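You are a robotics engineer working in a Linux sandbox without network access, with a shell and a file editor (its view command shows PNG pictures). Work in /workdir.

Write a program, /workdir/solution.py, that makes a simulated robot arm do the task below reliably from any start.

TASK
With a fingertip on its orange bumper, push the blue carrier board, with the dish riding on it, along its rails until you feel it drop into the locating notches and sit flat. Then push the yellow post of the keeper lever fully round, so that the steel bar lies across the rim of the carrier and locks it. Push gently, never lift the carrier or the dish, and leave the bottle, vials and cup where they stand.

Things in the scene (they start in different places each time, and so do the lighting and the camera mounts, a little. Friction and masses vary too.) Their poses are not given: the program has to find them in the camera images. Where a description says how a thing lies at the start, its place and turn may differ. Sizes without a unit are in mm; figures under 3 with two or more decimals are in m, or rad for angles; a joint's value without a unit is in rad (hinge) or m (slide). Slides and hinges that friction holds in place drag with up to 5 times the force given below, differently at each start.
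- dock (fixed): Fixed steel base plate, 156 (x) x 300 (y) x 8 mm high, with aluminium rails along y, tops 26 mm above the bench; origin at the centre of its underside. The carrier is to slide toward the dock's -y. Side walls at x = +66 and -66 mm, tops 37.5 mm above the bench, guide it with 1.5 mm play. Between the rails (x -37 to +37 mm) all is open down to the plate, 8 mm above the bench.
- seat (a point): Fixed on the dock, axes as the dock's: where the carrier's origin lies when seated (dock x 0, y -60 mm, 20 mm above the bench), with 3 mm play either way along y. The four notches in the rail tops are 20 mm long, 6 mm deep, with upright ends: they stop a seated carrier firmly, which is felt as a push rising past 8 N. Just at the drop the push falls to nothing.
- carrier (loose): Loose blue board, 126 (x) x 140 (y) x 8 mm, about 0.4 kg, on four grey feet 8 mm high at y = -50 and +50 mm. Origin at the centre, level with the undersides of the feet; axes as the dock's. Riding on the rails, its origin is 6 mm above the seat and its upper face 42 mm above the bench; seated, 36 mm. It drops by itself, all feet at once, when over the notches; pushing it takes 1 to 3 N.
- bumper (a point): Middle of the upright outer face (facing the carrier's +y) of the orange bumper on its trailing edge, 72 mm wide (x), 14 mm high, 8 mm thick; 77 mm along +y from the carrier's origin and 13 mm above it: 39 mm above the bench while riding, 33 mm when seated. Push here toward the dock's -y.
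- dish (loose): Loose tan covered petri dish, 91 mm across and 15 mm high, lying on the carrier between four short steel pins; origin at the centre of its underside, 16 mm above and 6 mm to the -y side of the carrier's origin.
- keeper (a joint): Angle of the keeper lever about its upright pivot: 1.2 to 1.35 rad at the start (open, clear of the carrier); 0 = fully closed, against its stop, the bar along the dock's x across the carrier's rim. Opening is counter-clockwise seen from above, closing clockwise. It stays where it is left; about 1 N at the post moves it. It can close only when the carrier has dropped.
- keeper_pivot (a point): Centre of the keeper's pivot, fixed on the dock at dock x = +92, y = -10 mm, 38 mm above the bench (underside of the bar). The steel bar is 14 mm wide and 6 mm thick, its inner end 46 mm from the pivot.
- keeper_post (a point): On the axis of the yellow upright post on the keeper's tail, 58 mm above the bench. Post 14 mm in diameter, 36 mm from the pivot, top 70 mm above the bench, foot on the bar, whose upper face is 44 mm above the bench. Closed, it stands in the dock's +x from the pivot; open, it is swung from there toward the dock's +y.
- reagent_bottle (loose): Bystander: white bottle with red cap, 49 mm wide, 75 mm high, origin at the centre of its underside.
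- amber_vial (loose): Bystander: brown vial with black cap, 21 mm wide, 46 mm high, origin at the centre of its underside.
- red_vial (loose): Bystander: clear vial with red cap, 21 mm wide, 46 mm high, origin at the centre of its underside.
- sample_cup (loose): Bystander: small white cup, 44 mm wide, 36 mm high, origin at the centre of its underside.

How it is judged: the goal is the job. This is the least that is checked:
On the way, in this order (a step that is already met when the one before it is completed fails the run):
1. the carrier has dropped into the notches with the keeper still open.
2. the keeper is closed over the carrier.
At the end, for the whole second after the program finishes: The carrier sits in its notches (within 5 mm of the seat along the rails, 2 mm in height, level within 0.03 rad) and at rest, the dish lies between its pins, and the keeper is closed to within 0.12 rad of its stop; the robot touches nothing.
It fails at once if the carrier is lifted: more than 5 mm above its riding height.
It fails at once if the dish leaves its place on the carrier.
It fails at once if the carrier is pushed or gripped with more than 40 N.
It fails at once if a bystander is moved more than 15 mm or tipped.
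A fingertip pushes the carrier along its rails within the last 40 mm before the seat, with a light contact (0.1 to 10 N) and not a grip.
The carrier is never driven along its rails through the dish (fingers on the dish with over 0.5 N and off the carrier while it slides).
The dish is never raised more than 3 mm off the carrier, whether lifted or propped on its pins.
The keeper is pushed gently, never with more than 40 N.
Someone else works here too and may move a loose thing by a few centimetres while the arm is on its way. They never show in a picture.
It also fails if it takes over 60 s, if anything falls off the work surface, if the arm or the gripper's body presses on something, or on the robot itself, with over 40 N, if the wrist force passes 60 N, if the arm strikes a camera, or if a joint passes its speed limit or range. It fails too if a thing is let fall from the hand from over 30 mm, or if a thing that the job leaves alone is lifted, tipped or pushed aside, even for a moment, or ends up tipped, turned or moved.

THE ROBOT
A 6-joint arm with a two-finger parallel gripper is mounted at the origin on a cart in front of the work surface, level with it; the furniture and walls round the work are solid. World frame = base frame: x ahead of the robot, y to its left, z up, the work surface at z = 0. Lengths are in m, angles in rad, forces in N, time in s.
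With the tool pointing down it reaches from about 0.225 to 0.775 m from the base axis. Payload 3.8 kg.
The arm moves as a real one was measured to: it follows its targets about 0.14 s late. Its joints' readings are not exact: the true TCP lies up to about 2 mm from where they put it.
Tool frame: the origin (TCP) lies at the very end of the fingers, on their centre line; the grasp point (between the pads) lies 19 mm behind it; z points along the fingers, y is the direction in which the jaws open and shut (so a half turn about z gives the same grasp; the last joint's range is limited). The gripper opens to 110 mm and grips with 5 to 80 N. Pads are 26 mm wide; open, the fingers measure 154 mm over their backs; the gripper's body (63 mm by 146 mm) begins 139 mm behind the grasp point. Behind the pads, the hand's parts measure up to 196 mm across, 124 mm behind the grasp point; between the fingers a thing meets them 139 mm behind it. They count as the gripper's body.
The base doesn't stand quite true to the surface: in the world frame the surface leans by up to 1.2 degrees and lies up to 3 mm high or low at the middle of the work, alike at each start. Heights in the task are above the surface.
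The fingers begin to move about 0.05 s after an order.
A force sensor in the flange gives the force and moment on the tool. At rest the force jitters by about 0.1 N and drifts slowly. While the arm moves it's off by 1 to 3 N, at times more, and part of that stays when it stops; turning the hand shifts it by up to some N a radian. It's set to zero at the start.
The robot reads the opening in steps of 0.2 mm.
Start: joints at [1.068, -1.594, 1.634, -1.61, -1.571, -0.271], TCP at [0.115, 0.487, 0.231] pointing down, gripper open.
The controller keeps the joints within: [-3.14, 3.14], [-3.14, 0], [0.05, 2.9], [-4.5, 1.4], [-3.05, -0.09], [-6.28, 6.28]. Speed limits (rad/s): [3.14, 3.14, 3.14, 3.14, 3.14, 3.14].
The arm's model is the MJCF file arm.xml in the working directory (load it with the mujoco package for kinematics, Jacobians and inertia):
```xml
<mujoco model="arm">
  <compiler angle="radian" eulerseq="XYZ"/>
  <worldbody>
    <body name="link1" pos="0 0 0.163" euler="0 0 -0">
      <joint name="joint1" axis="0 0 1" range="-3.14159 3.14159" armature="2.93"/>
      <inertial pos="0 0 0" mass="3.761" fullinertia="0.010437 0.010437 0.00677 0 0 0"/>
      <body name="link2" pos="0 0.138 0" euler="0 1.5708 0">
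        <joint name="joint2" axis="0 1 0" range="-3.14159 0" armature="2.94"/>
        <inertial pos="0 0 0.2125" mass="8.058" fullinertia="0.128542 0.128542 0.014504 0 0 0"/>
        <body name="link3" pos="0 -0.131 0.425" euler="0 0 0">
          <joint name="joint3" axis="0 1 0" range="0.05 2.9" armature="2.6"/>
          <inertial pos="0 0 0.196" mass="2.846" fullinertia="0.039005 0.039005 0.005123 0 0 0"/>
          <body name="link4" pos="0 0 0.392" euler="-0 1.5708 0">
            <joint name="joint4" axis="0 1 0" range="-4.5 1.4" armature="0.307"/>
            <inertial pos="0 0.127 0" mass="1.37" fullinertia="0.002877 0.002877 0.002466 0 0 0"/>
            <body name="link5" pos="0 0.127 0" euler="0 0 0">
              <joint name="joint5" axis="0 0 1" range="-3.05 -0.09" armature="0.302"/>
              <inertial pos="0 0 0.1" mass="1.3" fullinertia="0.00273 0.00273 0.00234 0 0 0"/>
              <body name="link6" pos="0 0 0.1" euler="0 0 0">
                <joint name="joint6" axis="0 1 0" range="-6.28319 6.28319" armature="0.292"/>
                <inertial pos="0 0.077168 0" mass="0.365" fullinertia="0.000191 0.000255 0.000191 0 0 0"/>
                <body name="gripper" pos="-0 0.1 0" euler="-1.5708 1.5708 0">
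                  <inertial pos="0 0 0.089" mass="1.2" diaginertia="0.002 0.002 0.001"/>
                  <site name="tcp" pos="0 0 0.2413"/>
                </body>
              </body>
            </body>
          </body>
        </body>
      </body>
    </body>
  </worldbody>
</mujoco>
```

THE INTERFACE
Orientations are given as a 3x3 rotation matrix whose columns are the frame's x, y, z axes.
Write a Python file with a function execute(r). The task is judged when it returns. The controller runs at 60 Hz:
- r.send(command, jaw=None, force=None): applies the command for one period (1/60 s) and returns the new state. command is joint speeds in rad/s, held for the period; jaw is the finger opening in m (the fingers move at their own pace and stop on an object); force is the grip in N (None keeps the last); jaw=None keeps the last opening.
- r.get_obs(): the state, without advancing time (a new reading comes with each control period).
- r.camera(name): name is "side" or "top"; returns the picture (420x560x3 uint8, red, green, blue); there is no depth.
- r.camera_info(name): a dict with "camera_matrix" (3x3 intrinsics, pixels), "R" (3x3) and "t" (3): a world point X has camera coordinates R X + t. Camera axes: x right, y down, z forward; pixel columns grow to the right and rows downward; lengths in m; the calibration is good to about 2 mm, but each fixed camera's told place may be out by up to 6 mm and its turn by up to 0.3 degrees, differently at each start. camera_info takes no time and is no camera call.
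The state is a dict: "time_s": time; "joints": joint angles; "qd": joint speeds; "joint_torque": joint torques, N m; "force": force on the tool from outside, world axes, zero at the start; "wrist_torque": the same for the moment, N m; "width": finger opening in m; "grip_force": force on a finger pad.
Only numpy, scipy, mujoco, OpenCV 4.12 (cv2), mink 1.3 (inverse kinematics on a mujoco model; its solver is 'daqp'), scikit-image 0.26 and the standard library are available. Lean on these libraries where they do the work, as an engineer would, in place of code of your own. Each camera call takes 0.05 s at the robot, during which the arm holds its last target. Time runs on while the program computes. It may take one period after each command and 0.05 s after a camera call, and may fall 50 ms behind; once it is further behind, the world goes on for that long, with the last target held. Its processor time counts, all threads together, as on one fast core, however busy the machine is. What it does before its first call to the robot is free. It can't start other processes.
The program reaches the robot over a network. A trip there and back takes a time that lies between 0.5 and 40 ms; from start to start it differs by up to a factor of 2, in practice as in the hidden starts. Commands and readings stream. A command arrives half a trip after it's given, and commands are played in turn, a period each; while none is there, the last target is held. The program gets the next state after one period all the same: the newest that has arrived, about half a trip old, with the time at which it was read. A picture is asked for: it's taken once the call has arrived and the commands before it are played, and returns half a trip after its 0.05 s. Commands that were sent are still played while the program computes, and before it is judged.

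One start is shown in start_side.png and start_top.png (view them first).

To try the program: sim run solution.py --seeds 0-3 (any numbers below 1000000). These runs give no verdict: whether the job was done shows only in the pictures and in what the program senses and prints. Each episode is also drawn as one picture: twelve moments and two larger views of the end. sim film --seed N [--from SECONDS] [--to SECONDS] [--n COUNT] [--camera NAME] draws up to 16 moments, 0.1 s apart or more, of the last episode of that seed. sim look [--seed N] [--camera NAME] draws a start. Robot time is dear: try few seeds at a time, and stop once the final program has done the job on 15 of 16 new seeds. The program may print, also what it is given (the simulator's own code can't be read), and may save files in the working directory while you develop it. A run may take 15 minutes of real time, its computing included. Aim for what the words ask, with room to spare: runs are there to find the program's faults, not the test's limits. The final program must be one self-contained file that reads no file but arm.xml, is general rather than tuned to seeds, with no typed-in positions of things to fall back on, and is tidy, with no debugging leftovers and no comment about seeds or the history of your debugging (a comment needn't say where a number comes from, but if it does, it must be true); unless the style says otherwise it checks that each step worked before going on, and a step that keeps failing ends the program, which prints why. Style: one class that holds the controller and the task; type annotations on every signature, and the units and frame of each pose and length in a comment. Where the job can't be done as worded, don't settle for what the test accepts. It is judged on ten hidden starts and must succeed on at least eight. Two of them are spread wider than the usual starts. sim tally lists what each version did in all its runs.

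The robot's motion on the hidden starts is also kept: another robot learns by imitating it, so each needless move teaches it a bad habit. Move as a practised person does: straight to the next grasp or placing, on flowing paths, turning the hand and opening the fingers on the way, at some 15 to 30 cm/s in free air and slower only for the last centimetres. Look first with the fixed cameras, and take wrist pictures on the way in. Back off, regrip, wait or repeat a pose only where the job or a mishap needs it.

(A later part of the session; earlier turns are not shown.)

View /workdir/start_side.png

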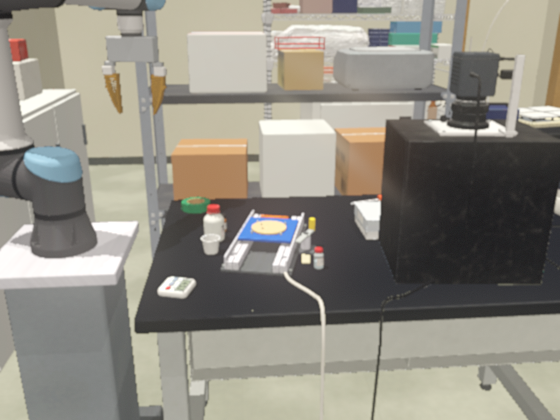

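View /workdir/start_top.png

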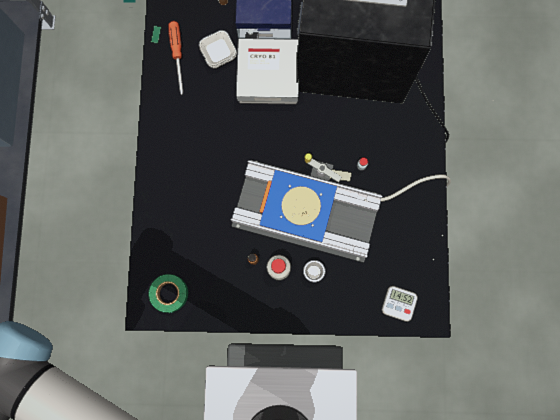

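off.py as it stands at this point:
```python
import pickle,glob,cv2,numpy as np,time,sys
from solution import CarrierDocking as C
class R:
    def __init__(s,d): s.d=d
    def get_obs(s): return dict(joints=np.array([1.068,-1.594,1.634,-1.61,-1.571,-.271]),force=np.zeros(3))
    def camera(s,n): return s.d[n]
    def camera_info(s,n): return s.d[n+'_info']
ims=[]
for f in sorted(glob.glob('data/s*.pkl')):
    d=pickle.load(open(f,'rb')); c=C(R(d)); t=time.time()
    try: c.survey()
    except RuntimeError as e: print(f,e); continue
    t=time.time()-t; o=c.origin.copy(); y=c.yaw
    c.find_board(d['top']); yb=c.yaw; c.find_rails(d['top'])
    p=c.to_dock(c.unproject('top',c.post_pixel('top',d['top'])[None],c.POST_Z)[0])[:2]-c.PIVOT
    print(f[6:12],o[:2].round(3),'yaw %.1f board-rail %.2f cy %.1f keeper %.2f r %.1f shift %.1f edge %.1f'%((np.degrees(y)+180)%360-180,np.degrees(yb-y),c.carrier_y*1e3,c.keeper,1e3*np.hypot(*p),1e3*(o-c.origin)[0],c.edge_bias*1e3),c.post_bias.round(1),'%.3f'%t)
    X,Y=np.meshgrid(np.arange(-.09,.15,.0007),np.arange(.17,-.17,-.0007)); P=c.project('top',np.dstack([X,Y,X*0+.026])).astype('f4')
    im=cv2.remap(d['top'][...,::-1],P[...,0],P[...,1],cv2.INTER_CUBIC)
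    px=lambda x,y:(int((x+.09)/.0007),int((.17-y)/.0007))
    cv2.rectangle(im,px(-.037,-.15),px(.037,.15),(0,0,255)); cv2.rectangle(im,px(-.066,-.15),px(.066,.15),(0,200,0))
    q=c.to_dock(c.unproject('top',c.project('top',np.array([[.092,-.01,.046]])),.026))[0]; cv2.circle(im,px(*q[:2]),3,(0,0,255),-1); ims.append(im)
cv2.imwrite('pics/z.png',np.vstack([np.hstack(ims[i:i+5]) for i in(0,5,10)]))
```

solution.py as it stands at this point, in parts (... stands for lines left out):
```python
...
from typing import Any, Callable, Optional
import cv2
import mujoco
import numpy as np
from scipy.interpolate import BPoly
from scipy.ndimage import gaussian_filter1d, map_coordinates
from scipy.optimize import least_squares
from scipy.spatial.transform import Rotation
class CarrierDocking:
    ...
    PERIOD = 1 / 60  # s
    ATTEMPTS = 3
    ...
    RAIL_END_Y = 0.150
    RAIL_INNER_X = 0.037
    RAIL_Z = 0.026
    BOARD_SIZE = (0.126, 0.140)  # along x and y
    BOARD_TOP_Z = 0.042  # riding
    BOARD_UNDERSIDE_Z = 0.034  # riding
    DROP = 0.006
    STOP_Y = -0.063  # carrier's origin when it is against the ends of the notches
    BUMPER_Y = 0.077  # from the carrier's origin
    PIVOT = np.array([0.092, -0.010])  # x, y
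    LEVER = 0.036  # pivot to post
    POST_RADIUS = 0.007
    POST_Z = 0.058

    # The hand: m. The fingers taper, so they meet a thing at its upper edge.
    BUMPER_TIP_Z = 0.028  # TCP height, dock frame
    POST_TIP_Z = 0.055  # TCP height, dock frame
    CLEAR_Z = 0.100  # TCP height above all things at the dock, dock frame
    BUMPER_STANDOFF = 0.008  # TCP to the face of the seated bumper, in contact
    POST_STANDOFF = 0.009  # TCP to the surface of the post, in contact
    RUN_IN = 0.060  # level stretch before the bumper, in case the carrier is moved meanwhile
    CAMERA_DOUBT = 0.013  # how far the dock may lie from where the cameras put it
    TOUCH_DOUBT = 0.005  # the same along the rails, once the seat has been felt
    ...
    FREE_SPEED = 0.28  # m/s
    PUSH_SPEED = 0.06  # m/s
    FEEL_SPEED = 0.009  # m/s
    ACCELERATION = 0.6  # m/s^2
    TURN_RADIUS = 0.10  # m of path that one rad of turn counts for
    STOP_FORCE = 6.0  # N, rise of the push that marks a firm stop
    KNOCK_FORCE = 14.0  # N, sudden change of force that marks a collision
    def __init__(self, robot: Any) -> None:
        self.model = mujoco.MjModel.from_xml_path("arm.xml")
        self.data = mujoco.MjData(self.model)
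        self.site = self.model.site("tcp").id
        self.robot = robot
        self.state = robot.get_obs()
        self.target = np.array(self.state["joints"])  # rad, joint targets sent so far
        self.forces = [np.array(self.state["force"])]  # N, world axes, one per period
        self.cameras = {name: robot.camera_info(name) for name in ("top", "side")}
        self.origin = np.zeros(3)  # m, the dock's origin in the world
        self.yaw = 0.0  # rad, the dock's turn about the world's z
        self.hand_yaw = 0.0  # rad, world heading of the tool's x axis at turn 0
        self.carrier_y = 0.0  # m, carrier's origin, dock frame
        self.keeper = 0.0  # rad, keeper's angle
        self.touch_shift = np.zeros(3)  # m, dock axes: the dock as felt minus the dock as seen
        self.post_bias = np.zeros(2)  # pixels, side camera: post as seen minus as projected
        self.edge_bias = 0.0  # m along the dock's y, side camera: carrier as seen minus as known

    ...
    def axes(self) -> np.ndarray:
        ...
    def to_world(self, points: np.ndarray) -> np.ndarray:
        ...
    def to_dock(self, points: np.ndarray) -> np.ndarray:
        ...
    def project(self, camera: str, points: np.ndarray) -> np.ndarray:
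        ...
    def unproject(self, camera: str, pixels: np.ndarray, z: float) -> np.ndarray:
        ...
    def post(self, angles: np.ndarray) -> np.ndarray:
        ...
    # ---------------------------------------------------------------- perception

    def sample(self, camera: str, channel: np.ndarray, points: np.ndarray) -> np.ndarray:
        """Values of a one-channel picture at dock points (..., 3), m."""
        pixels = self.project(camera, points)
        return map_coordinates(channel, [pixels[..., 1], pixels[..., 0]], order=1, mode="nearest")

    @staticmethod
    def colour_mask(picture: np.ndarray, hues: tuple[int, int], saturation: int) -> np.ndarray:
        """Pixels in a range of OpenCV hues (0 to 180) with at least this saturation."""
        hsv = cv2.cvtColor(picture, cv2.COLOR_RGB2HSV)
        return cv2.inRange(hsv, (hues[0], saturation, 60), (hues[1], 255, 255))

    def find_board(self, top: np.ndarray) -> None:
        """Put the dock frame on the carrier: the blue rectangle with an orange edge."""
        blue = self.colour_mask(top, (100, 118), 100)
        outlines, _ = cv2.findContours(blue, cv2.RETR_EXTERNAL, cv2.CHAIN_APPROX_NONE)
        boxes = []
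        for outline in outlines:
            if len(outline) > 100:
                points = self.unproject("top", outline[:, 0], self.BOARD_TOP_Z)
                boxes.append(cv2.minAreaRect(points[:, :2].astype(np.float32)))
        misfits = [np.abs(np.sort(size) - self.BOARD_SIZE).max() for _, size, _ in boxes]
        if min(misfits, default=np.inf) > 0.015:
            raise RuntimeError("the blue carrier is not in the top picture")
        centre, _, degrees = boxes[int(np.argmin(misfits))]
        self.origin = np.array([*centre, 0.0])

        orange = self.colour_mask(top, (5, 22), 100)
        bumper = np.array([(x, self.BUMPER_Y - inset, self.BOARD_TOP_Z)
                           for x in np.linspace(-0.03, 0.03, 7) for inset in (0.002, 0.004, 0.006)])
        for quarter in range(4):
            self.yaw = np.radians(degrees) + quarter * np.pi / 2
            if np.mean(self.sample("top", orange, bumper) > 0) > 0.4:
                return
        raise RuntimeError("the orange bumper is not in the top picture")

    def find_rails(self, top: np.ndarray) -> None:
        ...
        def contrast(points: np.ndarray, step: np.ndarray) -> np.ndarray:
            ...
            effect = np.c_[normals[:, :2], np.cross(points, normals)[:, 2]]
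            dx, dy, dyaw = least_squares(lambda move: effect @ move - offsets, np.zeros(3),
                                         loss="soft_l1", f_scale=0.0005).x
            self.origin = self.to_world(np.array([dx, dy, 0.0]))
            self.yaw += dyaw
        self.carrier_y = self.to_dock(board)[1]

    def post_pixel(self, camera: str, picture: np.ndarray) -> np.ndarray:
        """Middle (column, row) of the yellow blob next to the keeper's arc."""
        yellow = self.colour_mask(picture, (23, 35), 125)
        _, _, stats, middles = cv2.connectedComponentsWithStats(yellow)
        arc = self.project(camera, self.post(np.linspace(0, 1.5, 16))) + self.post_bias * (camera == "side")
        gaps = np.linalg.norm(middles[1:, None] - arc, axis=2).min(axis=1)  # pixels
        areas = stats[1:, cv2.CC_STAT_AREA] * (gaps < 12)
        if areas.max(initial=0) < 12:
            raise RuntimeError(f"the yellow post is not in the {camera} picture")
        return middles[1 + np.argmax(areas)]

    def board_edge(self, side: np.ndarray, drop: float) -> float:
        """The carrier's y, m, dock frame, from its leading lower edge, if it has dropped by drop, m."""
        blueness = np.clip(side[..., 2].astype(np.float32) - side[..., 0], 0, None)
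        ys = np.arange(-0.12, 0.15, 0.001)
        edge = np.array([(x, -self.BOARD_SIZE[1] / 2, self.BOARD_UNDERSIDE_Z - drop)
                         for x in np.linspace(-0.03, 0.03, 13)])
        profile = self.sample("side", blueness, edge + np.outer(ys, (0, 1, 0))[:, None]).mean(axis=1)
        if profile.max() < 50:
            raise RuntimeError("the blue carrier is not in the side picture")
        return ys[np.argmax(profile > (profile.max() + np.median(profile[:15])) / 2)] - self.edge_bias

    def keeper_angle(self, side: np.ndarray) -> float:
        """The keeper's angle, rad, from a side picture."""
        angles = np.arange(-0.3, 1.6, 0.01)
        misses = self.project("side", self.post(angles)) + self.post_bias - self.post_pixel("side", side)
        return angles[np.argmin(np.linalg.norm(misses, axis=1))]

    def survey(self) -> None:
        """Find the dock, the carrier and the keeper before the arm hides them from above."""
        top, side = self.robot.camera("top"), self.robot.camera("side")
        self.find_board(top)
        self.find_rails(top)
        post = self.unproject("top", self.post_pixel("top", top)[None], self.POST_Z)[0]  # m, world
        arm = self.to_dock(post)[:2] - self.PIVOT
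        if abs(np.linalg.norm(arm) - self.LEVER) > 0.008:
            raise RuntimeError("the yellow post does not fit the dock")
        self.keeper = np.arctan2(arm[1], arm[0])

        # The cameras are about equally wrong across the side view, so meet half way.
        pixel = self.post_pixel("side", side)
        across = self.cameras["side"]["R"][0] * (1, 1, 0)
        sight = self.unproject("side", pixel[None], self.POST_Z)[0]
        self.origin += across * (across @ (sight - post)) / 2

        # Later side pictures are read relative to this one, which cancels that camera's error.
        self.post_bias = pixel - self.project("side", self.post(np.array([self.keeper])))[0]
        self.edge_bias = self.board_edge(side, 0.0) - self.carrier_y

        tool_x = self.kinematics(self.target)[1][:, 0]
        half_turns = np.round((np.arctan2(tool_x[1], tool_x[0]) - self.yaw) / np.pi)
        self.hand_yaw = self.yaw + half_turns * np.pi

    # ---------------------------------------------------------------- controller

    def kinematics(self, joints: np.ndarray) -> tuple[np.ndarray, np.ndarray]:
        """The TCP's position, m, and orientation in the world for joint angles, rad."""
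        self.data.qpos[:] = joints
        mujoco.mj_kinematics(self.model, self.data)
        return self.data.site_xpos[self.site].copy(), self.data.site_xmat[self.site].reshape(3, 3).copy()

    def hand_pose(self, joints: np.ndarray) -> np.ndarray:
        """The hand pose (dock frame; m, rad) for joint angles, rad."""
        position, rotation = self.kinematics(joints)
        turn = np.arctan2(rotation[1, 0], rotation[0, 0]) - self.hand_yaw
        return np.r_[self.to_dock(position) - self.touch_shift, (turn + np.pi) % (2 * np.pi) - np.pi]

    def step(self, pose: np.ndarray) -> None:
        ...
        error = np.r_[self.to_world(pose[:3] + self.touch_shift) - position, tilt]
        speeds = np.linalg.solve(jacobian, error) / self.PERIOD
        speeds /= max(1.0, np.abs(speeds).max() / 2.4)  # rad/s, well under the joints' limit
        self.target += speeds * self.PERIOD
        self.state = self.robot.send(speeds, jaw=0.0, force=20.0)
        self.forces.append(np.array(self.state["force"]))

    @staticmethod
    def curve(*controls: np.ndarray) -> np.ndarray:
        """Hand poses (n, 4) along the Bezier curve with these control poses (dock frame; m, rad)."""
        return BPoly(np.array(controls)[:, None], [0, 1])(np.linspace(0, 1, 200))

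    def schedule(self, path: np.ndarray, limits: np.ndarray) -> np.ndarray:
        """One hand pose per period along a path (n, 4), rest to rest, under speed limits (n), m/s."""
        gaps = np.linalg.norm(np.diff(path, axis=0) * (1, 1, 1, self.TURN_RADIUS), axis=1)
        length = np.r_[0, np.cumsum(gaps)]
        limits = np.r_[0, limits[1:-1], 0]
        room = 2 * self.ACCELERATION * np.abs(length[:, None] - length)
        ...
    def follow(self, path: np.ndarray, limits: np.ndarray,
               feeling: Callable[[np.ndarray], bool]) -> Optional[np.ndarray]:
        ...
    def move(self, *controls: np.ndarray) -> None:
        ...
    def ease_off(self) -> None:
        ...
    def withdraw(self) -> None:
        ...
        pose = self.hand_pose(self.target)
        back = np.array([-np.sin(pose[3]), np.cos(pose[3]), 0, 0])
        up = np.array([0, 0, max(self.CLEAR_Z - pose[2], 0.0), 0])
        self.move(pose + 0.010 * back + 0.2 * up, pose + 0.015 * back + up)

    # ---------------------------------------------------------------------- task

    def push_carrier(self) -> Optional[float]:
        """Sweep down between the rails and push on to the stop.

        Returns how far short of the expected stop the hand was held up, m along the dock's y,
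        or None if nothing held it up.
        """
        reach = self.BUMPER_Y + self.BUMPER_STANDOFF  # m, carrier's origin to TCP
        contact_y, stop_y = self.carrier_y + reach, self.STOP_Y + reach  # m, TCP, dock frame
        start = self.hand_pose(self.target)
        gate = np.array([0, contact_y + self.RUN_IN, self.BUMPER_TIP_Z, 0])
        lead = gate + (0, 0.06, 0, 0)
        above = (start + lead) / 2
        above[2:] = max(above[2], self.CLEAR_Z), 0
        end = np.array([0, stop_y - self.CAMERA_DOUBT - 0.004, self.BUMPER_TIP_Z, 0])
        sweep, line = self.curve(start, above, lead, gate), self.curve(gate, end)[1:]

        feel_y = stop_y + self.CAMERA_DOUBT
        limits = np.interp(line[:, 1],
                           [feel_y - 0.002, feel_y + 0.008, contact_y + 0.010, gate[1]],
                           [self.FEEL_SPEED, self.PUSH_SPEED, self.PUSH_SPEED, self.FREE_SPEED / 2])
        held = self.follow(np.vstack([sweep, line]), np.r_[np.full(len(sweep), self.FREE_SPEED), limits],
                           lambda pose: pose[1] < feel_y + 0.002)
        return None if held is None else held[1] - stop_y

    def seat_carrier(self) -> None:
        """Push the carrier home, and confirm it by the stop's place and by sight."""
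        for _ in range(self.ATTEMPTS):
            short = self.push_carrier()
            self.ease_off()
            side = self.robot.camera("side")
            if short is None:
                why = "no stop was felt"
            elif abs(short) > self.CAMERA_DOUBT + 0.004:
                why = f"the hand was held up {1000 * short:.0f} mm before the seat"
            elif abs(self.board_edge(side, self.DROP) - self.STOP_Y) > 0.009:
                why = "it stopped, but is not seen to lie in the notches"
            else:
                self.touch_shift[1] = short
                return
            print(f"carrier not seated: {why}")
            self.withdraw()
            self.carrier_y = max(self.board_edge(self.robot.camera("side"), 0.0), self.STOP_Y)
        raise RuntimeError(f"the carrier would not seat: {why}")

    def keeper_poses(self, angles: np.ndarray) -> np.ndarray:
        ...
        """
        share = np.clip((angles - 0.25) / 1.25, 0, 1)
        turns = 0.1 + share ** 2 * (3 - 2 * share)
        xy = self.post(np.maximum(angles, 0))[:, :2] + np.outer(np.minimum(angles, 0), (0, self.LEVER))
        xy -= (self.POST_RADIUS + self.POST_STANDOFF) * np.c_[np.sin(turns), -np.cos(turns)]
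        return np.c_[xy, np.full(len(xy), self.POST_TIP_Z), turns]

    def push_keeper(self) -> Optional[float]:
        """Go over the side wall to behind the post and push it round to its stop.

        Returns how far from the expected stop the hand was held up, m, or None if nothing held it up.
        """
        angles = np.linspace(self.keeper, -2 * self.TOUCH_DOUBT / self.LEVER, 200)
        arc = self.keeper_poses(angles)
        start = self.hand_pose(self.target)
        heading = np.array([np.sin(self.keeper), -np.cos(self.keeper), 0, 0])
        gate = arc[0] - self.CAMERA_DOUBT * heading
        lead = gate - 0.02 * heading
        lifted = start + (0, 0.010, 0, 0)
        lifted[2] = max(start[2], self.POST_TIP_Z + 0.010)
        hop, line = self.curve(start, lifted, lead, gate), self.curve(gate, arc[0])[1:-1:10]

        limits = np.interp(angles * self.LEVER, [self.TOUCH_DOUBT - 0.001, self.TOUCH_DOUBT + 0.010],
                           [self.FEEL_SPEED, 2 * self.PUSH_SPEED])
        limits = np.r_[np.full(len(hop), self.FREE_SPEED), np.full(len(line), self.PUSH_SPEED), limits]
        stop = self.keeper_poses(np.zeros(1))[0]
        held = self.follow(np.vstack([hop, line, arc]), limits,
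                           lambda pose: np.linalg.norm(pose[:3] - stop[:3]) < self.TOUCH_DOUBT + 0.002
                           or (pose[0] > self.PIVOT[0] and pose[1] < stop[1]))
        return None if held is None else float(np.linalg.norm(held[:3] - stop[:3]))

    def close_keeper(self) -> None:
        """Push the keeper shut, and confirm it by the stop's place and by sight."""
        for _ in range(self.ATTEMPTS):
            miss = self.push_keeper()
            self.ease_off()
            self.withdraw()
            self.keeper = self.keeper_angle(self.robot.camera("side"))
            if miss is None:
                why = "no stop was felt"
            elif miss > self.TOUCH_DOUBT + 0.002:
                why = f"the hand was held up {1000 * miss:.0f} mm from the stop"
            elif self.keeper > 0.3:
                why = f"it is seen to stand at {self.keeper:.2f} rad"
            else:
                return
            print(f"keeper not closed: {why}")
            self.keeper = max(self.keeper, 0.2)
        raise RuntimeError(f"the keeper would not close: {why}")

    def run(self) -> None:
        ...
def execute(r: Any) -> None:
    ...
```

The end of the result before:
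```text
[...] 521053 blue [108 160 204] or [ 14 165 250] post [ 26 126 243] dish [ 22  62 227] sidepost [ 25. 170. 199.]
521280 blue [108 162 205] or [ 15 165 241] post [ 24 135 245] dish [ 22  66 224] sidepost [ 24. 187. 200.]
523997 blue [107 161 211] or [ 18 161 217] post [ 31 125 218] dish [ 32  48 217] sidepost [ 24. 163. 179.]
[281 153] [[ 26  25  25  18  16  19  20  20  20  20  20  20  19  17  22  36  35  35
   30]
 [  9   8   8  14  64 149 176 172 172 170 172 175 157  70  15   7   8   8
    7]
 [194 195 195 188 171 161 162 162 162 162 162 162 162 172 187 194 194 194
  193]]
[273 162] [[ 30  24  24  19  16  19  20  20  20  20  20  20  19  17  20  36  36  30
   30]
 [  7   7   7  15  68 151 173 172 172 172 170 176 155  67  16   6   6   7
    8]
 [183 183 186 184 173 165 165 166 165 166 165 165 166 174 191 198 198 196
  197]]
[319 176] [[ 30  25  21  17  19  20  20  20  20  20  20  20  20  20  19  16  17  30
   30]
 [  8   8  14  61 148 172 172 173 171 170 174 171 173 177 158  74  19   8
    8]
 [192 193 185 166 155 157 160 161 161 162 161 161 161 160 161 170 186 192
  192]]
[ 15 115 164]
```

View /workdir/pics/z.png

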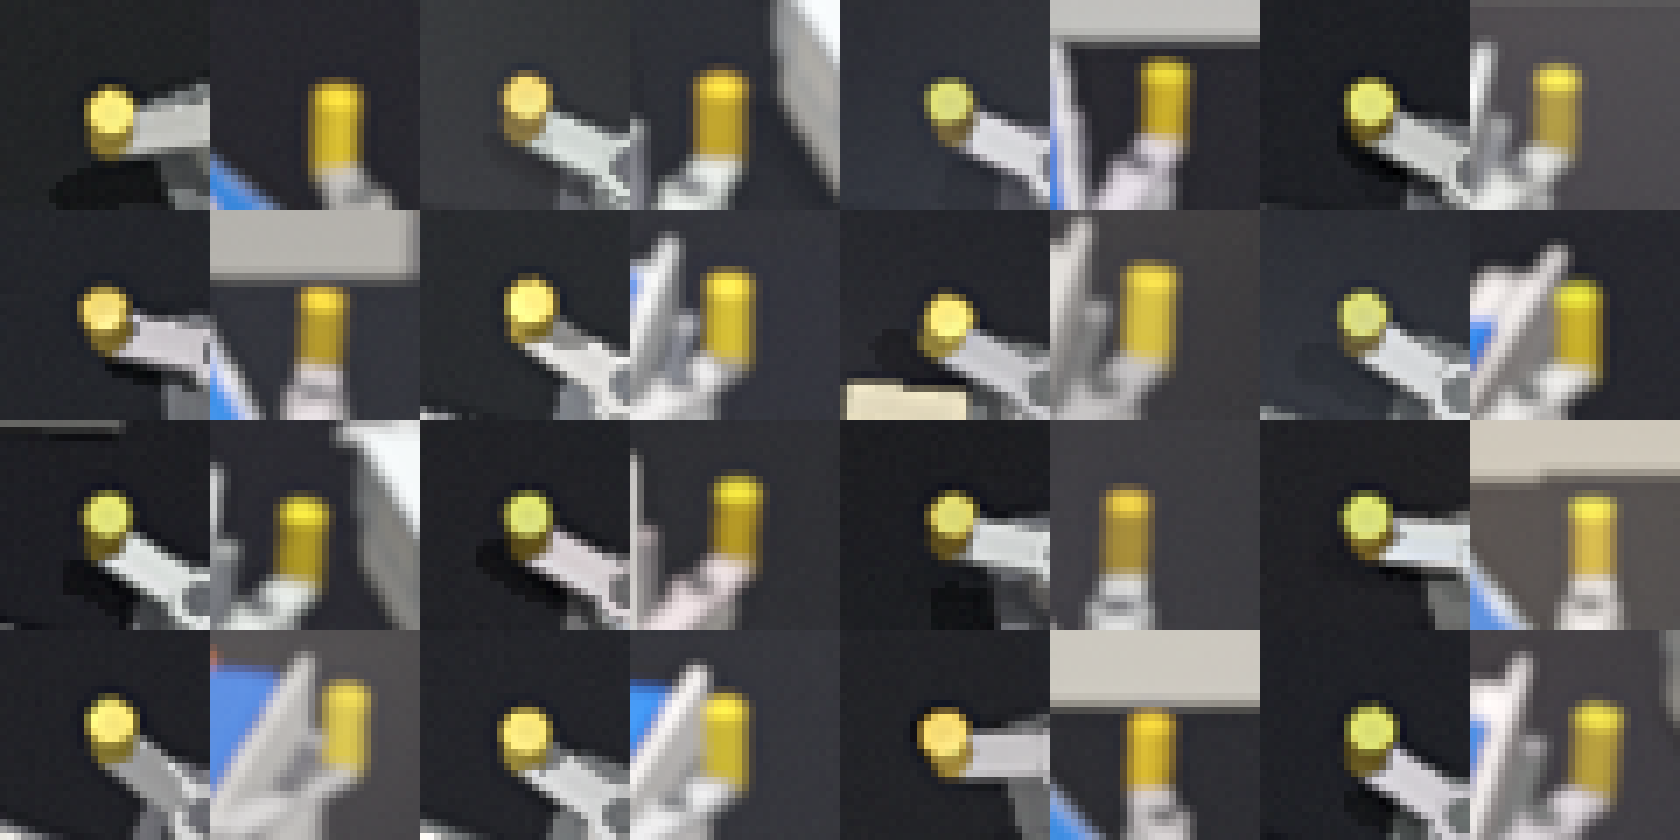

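```bash
cd /workdir; python - <<'E'
s=open('solution.py').read()
def rep(a,b):
    global s
    assert a in s,a
    s=s.replace(a,b)
i=s.index('    def post_pixel'); j=s.index('    def board_edge')
s=s[:i]+'''    def post_pixel(self, camera: str, picture: np.ndarray, bias: np.ndarray) -> np.ndarray:
        """Middle (column, row) of the yellowest blob near the keeper's arc, shifted by bias, pixels."""
        arc = self.project(camera, self.post(np.linspace(0, 1.5, 16))) + bias
        near = cv2.polylines(np.zeros(picture.shape[:2], np.uint8), [arc.round().astype(np.int32)],
                             False, 1, thickness=28)
        yellow = self.yellowness(picture) * near
        smooth = cv2.blur(yellow, (3, 3))
        peak = np.unravel_index(np.argmax(smooth), smooth.shape)
        if smooth[peak] < 40:
            raise RuntimeError(f"the yellow post is not in the {camera} picture")
        _, labels, _, middles = cv2.connectedComponentsWithStats((smooth > 0.5 * smooth[peak]).astype(np.uint8))
        return middles[labels[peak]]

    def finger_bias(self, side: np.ndarray) -> Optional[float]:
        """Columns by which the side picture shows the fingers off their known place; None if unseen."""
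        tip = self.to_dock(self.kinematics(self.state["joints"])[0])
        xs = np.arange(-0.04, 0.04, 0.0005)
        grid = tip + np.array([[(x, 0, z) for z in (0.03, 0.04, 0.05)] for x in xs])
        profile = self.sample("side", self.yellowness(side), grid).mean(axis=1)
        inside = profile > (profile.max() + np.percentile(profile, 30)) / 2
        if not 0.018 < np.ptp(xs[inside]) < 0.045:
            return None
        columns = self.project("side", np.array([grid[inside, 1].mean(axis=0), tip + (0, 0, 0.04)]))[:, 0]
        return columns[0] - columns[1]

'''+s[j:]
rep('''    def find_board(self''','''    @staticmethod
    def yellowness(picture: np.ndarray) -> np.ndarray:
        """By how much both red and green exceed blue in each pixel."""
        return np.minimum(picture[..., 0], picture[..., 1]).astype(np.float32) - picture[..., 2]

    def find_board(self''')
rep('(100, 118), 100)','(98, 120), 90)'); rep('(5, 22), 100)','(3, 28), 85)')
rep('''        blueness = np.clip(side[..., 2].astype(np.float32) - side[..., 0], 0, None)
        ys = np.arange(-0.12, 0.15, 0.001)''','''        red, blue = side[..., 0].astype(np.float32), side[..., 2].astype(np.float32)
        blueness = (blue - red) / (blue + red + 40)  # a ratio, so that the arm's shadow matters little
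        ys = np.arange(-0.14, 0.15, 0.001)''')
rep('profile.max() < 50','profile.max() < 0.15')
rep('''        misses = self.project("side", self.post(angles)) + self.post_bias - self.post_pixel("side", side)
''','''        seen = self.post_pixel("side", side, self.post_bias) - self.post_bias
        misses = self.project("side", self.post(angles)) - seen
''')
rep('''        post = self.unproject("top", self.post_pixel("top", top)[None], self.POST_Z)[0]  # m, world
''','''        pixel = self.post_pixel("top", top, np.zeros(2))
        post = self.unproject("top", pixel[None], self.POST_Z)[0]  # m, world
''')
rep('self.post_pixel("side", side)\n','self.post_pixel("side", side, np.zeros(2))\n')
rep('''    # ---------------------------------------------------------------- controller
''','''    def register_hand(self, side: np.ndarray, short: float) -> None:
        """Tie the dock to the hand: along y by where the stop was felt (short, m), along x by sight."""
        self.hand_shift[1] = short
        bias = self.finger_bias(side)
        if bias is not None:
            nudged = self.post(np.array([self.keeper])) + 0.001 * np.array([(0, 0, 0), (1, 0, 0), (0, 1, 0)])
            columns = self.project("side", nudged)[:, 0]
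            per_x, per_y = (columns[1:] - columns[0]) / 0.001  # columns per m
            shift = (self.post_bias[0] - bias - per_y * short) / per_x
            self.hand_shift[0] = np.clip(shift, -self.CAMERA_DOUBT, self.CAMERA_DOUBT)

    # ---------------------------------------------------------------- controller
''')
rep('self.touch_shift[1] = short','self.register_hand(side, short)')
rep('touch_shift','hand_shift')
rep('the dock as felt minus the dock as seen','the dock for the hand minus the dock as seen')
open('solution.py','w').write(s)
E
sed -i "s/c.post_pixel('top',d\['top'\])/c.post_pixel('top',d['top'],np.zeros(2))/" off.py; python off.py
```

View /workdir/pics/z.png

```text
488337 [ 0.521 -0.044] yaw 17.8 board-rail 0.02 cy 14.6 keeper 1.32 r 35.3 shift 4.0 edge -17.6 [2.3 2.7] 0.050
496270 [ 0.572 -0.063] yaw -9.8 board-rail 0.05 cy 46.3 keeper 1.23 r 36.7 shift -3.4 edge -0.3 [-1.2  0.3] 0.044
498060 [0.516 0.072] yaw -5.0 board-rail 0.05 cy 27.2 keeper 1.20 r 37.3 shift 1.4 edge 11.8 [ 0.3 -1.8] 0.032
499470 [0.467 0.017] yaw -11.0 board-rail -0.08 cy 42.2 keeper 1.23 r 36.9 shift -3.8 edge 4.8 [-1.5 -1.1] 0.026
502959 [0.536 0.067] yaw 3.3 board-rail -0.09 cy 15.6 keeper 1.26 r 36.7 shift 0.3 edge -7.6 [0.3 0.6] 0.030
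505538 [ 0.518 -0.   ] yaw -16.5 board-rail -0.00 cy 32.6 keeper 1.18 r 37.2 shift -2.9 edge 8.4 [-1.2 -1. ] 0.029
506017 [ 0.481 -0.12 ] yaw -14.3 board-rail 0.04 cy -2.3 keeper 1.26 r 36.3 shift -0.9 edge 9.3 [-0.6 -1.2] 0.029
507423 [ 0.443 -0.019] yaw -18.3 board-rail -0.10 cy -1.9 keeper 1.26 r 36.7 shift -0.3 edge -4.1 [0.1 1.1] 0.032
509625 [ 0.573 -0.015] yaw -13.2 board-rail 0.01 cy 3.4 keeper 1.17 r 37.1 shift -4.2 edge -4.4 [-1.4  0.2] 0.028
511435 [0.553 0.021] yaw -8.9 board-rail -0.03 cy 12.8 keeper 1.16 r 37.0 shift -0.8 edge 10.2 [-0.9 -2.3] 0.027
512976 [ 0.472 -0.089] yaw 10.9 board-rail -0.11 cy 44.5 keeper 1.16 r 36.1 shift -6.7 edge 3.5 [-2.8 -0.6] 0.028
513868 [0.463 0.044] yaw 11.3 board-rail -0.01 cy 12.4 keeper 1.18 r 36.9 shift 0.6 edge -2.4 [0.3 0.7] 0.029
519434 [0.486 0.044] yaw -18.9 board-rail -0.01 cy 45.0 keeper 1.19 r 37.2 shift 3.5 edge 18.0 [ 1.3 -1.9] 0.046
521053 [0.455 0.025] yaw -19.6 board-rail 0.01 cy 44.1 keeper 1.25 r 36.8 shift -2.8 edge 3.9 [-0.9  0.2] 0.029
521280 [0.474 0.067] yaw 14.5 board-rail -0.08 cy 21.7 keeper 1.30 r 36.4 shift -1.5 edge -12.7 [-0.4  1.8] 0.031
523997 [ 0.554 -0.066] yaw -17.2 board-rail 0.00 cy 12.1 keeper 1.19 r 37.2 shift 1.6 edge -3.1 [1.3 1. ] 0.038
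```

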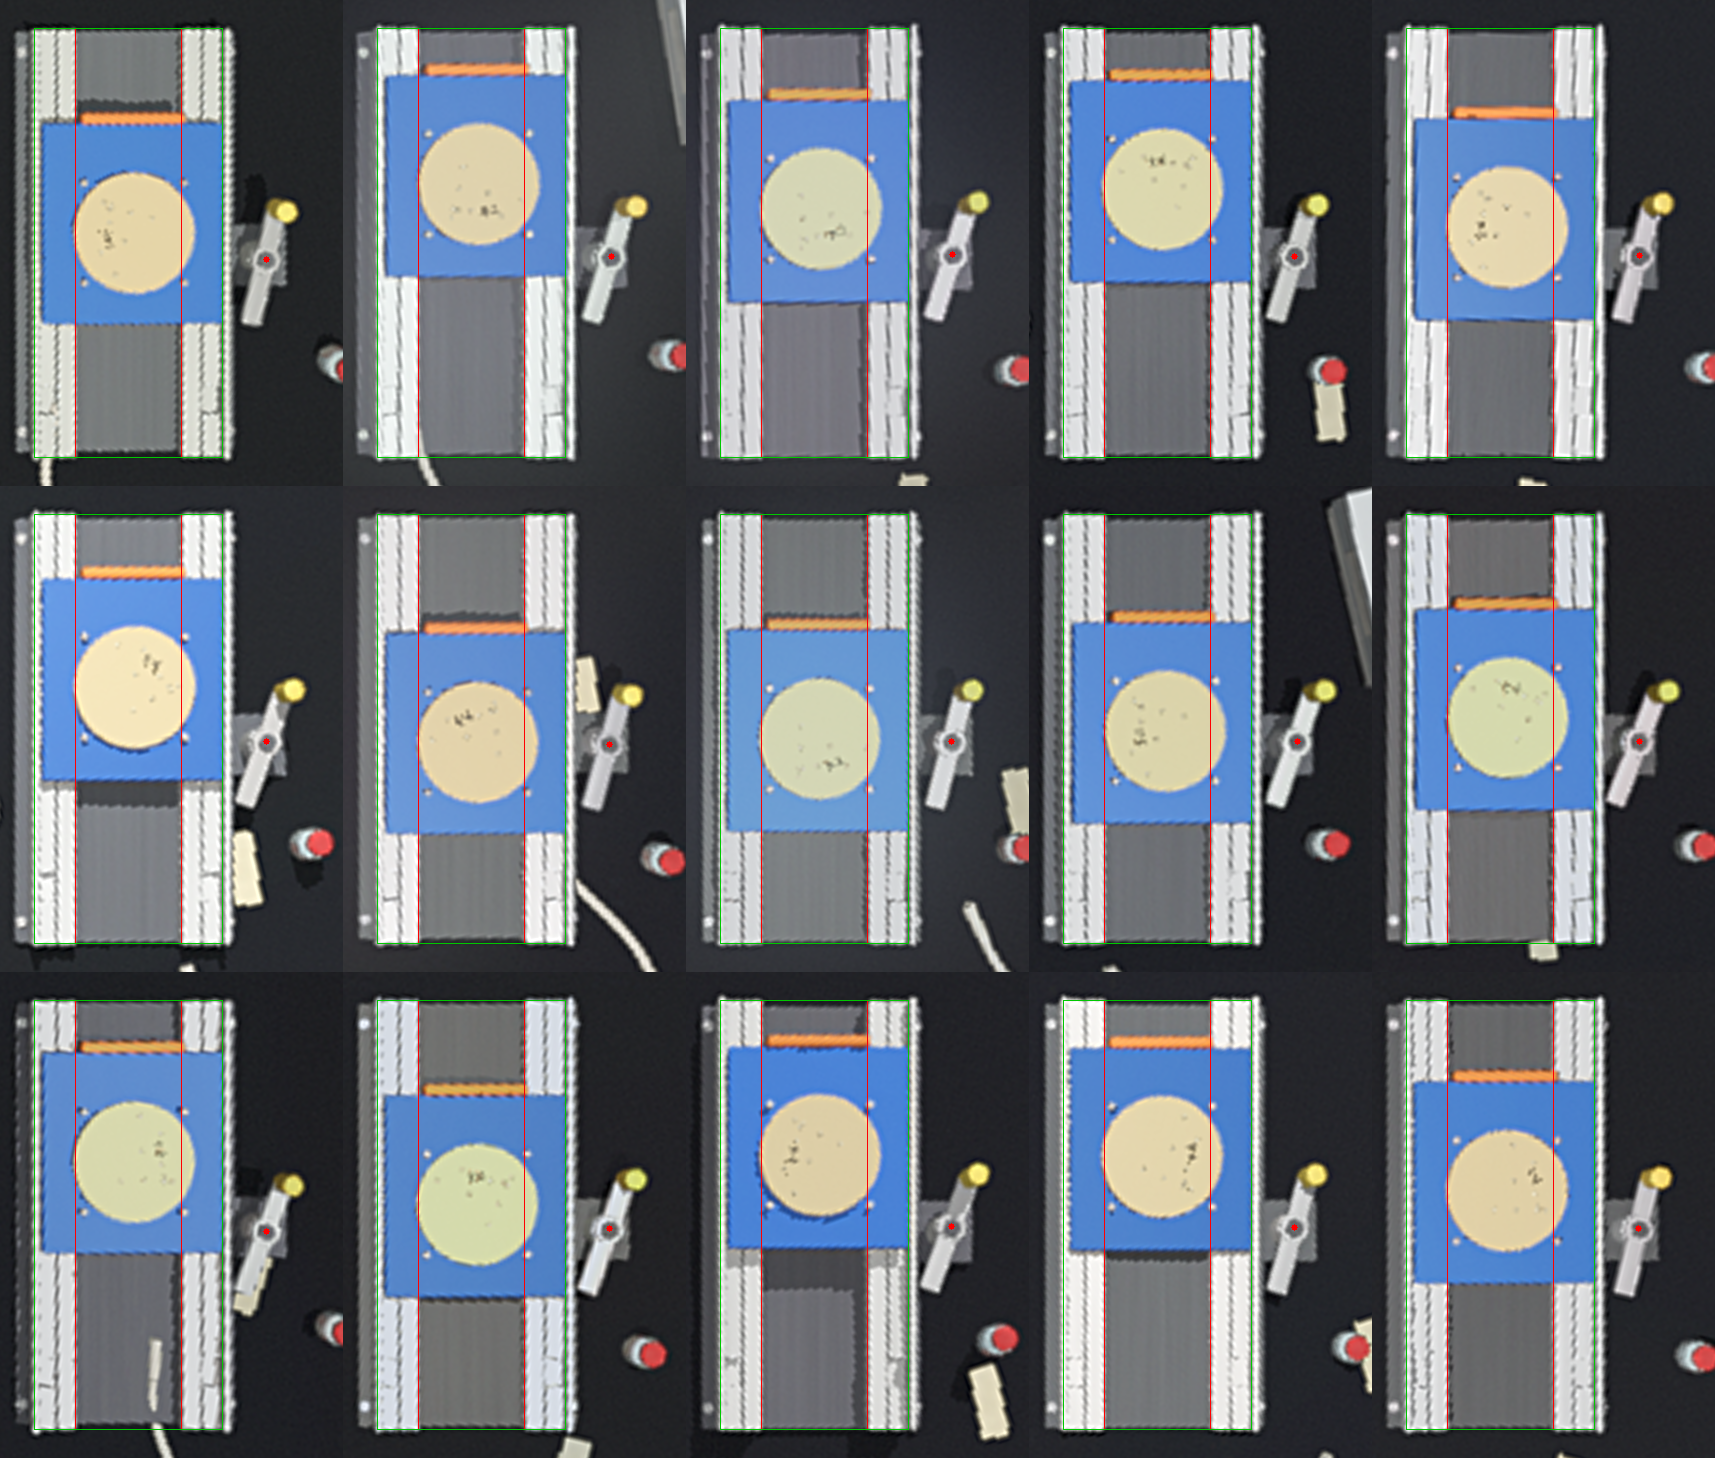

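```bash
cd /workdir; python - <<'E'
s=open('solution.py').read()
def rep(a,b):
    global s
    assert a in s,a
    s=s.replace(a,b)
rep('''    POST_Z = 0.058
''','''    POST_Z = 0.058
    POST_TOP_Z = 0.070
''')
rep('''        post = self.unproject("top", pixel[None], self.POST_Z)[0]  # m, world
''','''        post = self.unproject("top", pixel[None], self.POST_TOP_Z - 0.002)[0]  # m, world; mostly its top shows
''')
rep('''        yellow = self.yellowness(picture) * near
        smooth = cv2.blur(yellow, (3, 3))''','''        orange = cv2.subtract(picture[..., 0], picture[..., 1])  # marks the fingers and the bumper
        smooth = cv2.blur((self.yellowness(picture) - orange) * near, (3, 3))''')
rep('smooth[peak] < 40','smooth[peak] < 25')
open('solution.py','w').write(s)
E
python off.py | cut -c1-120
cat > tail.py <<'E'


import pickle
def execute(r):
    class W:
        def __init__(s): s.pics=[]; s.log=[]
        def __getattr__(s,n): return getattr(r,n)
        def camera(s,n):
            p=r.camera(n); s.pics.append((n,len(s.log),p)); return p
        def send(s,*a,**k):
            o=r.send(*a,**k); s.log.append((o['time_s'],o['joints'],o['force'],c.target.copy())); return o
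    w=W(); c=CarrierDocking(w); notes=[]
    for n in ('push_carrier','push_keeper','board_edge','finger_bias','keeper_angle'):
        def wrap(f,n=n):
            def g(*a):
                v=f(*a); notes.append('%s=%s'%(n,None if v is None else round(float(v),4))); return v
            return g
        setattr(c,n,wrap(getattr(c,n)))
    c.run()
    tag='%06d'%int(abs(c.cameras['top']['t'][1])*1e6)
    print(tag,'cy %.3f'%c.carrier_y,c.origin.round(3),'yaw %.2f'%((c.yaw+np.pi)%(2*np.pi)-np.pi),'shift',(c.hand_shift*1e3).round(1),*notes)
    L=np.array([np.r_[t,c.hand_pose(q)*1e3,c.hand_pose(g)*1e3,f@c.axes()] for t,q,f,g in w.log])
    pickle.dump(dict(L=L,pics=w.pics,cams=c.cameras,origin=c.origin,yaw=c.yaw,cy=c.carrier_y,shift=c.hand_shift),open(f'data/r{tag}.pkl','wb'))
E
cat solution.py tail.py > dev.py; sim run dev.py --seeds 0-1
```

```text
488337 [ 0.522 -0.044] yaw 17.8 board-rail 0.02 cy 14.6 keeper 1.36 r 35.1 shift 4.9 edge -17.6 [2.6 2.5] 0.035
496270 [ 0.573 -0.063] yaw -9.8 board-rail 0.05 cy 46.3 keeper 1.29 r 36.7 shift -2.4 edge -0.3 [-1.   0.2] 0.028
498060 [0.517 0.072] yaw -5.0 board-rail 0.05 cy 27.2 keeper 1.24 r 37.6 shift 2.3 edge 11.8 [ 0.4 -1.8] 0.030
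499470 [0.468 0.017] yaw -11.0 board-rail -0.08 cy 42.2 keeper 1.26 r 36.9 shift -2.8 edge 4.8 [-1.5 -2.1] 0.030
502959 [0.538 0.067] yaw 3.3 board-rail -0.09 cy 15.6 keeper 1.32 r 36.7 shift 1.6 edge -7.6 [0.8 0.8] 0.030
505538 [ 0.519 -0.   ] yaw -16.5 board-rail -0.00 cy 32.6 keeper 1.24 r 37.5 shift -1.6 edge 8.4 [-0.9 -1.1] 0.028
506017 [ 0.482 -0.12 ] yaw -14.3 board-rail 0.04 cy -2.3 keeper 1.32 r 35.8 shift 0.2 edge 9.3 [-0.2 -0.9] 0.029
507423 [ 0.444 -0.02 ] yaw -18.3 board-rail -0.10 cy -1.9 keeper 1.30 r 36.7 shift 0.8 edge -4.1 [0.3 0.8] 0.030
509625 [ 0.574 -0.015] yaw -13.2 board-rail 0.01 cy 3.4 keeper 1.23 r 37.5 shift -2.8 edge -4.4 [-1.1  0.3] 0.027
511435 [0.554 0.021] yaw -8.9 board-rail -0.03 cy 12.8 keeper 1.20 r 37.7 shift 0.5 edge 10.2 [-0.7 -2.5] 0.028
512976 [ 0.473 -0.089] yaw 10.9 board-rail -0.11 cy 44.5 keeper 1.20 r 36.4 shift -5.7 edge 3.5 [-2.5 -0.7] 0.026
513868 [0.464 0.044] yaw 11.3 board-rail -0.01 cy 12.4 keeper 1.23 r 37.1 shift 1.6 edge -2.4 [ 0.6 -0.1] 0.034
519434 [0.488 0.044] yaw -18.9 board-rail -0.01 cy 45.0 keeper 1.23 r 37.4 shift 4.8 edge 18.0 [ 1.5 -1.7] 0.035
521053 [0.456 0.025] yaw -19.6 board-rail 0.01 cy 44.1 keeper 1.30 r 37.1 shift -1.7 edge 3.9 [-0.7  0.3] 0.041
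521280 [0.475 0.066] yaw 14.5 board-rail -0.08 cy 21.7 keeper 1.36 r 36.1 shift -0.1 edge -12.7 [0.2 1.7] 0.031
523997 [ 0.555 -0.066] yaw -17.2 board-rail 0.00 cy 12.1 keeper 1.23 r 37.4 shift 2.8 edge -4.1 [1.4 0.6] 0.032
seed 0: ran (11.7 s)
  peaks (forces smoothed over 0.04 s; joint_speed as a share of its limit): {'wrist_N': 8.11, 'joint_speed': 0.67}
  printed:
    carrier seated and keeper closed
    521053 cy 0.044 [0.456 0.025 0.   ] yaw -0.34 shift [-0.7  0.5  0. ] board_edge=0.048 push_carrier=0.0005 board_edge=-0.0659 finger_bias=-0.4781 push_keeper=0.0018 keeper_angle=-0.21
seed 1: ran (12.03 s)
  peaks (forces smoothed over 0.04 s; joint_speed as a share of its limit): {'wrist_N': 7.43, 'joint_speed': 0.64}
  printed:
    carrier seated and keeper closed
    488337 cy 0.015 [ 0.522 -0.044  0.   ] yaw 0.31 shift [-2.2 -6.6  0. ] board_edge=-0.003 push_carrier=-0.0066 board_edge=-0.0654 finger_bias=2.2105 push_keeper=0.0014 keeper_angle=-0.05
seed 0 drawn, picture: /workdir/pics/film_27_0.png
seed 1 drawn, picture: /workdir/pics/film_27_1.png
2 run
```

View /workdir/pics/film_27_0.png

```bash
cd /workdir; cat > pl.py <<'E'
import pickle,sys,cv2,numpy as np
out=[]
for tag in sys.argv[1:]:
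    d=pickle.load(open(f'data/r{tag}.pkl','rb'));L=d['L'];t=L[:,0]
    im=np.full((420,1500,3),255,'u1'); X=lambda t:(t*120)
    def ln(y,col,sc,y0=330): cv2.polylines(im,[np.c_[X(t),y0-y*sc].astype('i4')],False,col,1,cv2.LINE_AA)
    for k in range(-4,17,2): cv2.line(im,(0,330-k*20),(1500,330-k*20),(225,225,225)); cv2.putText(im,str(k),(0,330-k*20),0,.4,(0,0,0))
    for k in range(13): cv2.line(im,(k*120,0),(k*120,420),(225,225,225))
    ln(L[:,9],(0,0,255),20);ln(L[:,10],(0,160,0),20);ln(L[:,11],(255,0,0),20)
    v=np.r_[0,np.linalg.norm(np.diff(L[:,1:4],axis=0),axis=1)/np.maximum(np.diff(t),1e-3)]; ln(v,(0,0,0),1)
    ln(L[:,3],(200,0,200),1); ln(L[:,4]/10,(0,160,200),1)
    cv2.putText(im,tag+' Fx red Fy green Fz blue (N), speed black & z magenta (20mm/N), turn ochre',(300,15),0,.5,(0,0,0))
    pic=d['pics']
    def crop(p):
        i=d['cams']['side'];v=i['camera_matrix']@(i['R']@d['origin']+i['t']);u=(v[:2]/v[2]).astype(int)
        return cv2.resize(p[u[1]-60:u[1]+30,u[0]-50:u[0]+80,::-1],(303,210),interpolation=cv2.INTER_CUBIC)
    out.append(np.hstack([im,np.vstack([crop(pic[2][2]),crop(pic[-1][2])])]))
cv2.imwrite('pics/z.png',np.vstack(out))
E
python pl.py 521053 488337
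```

View /workdir/pics/z.png

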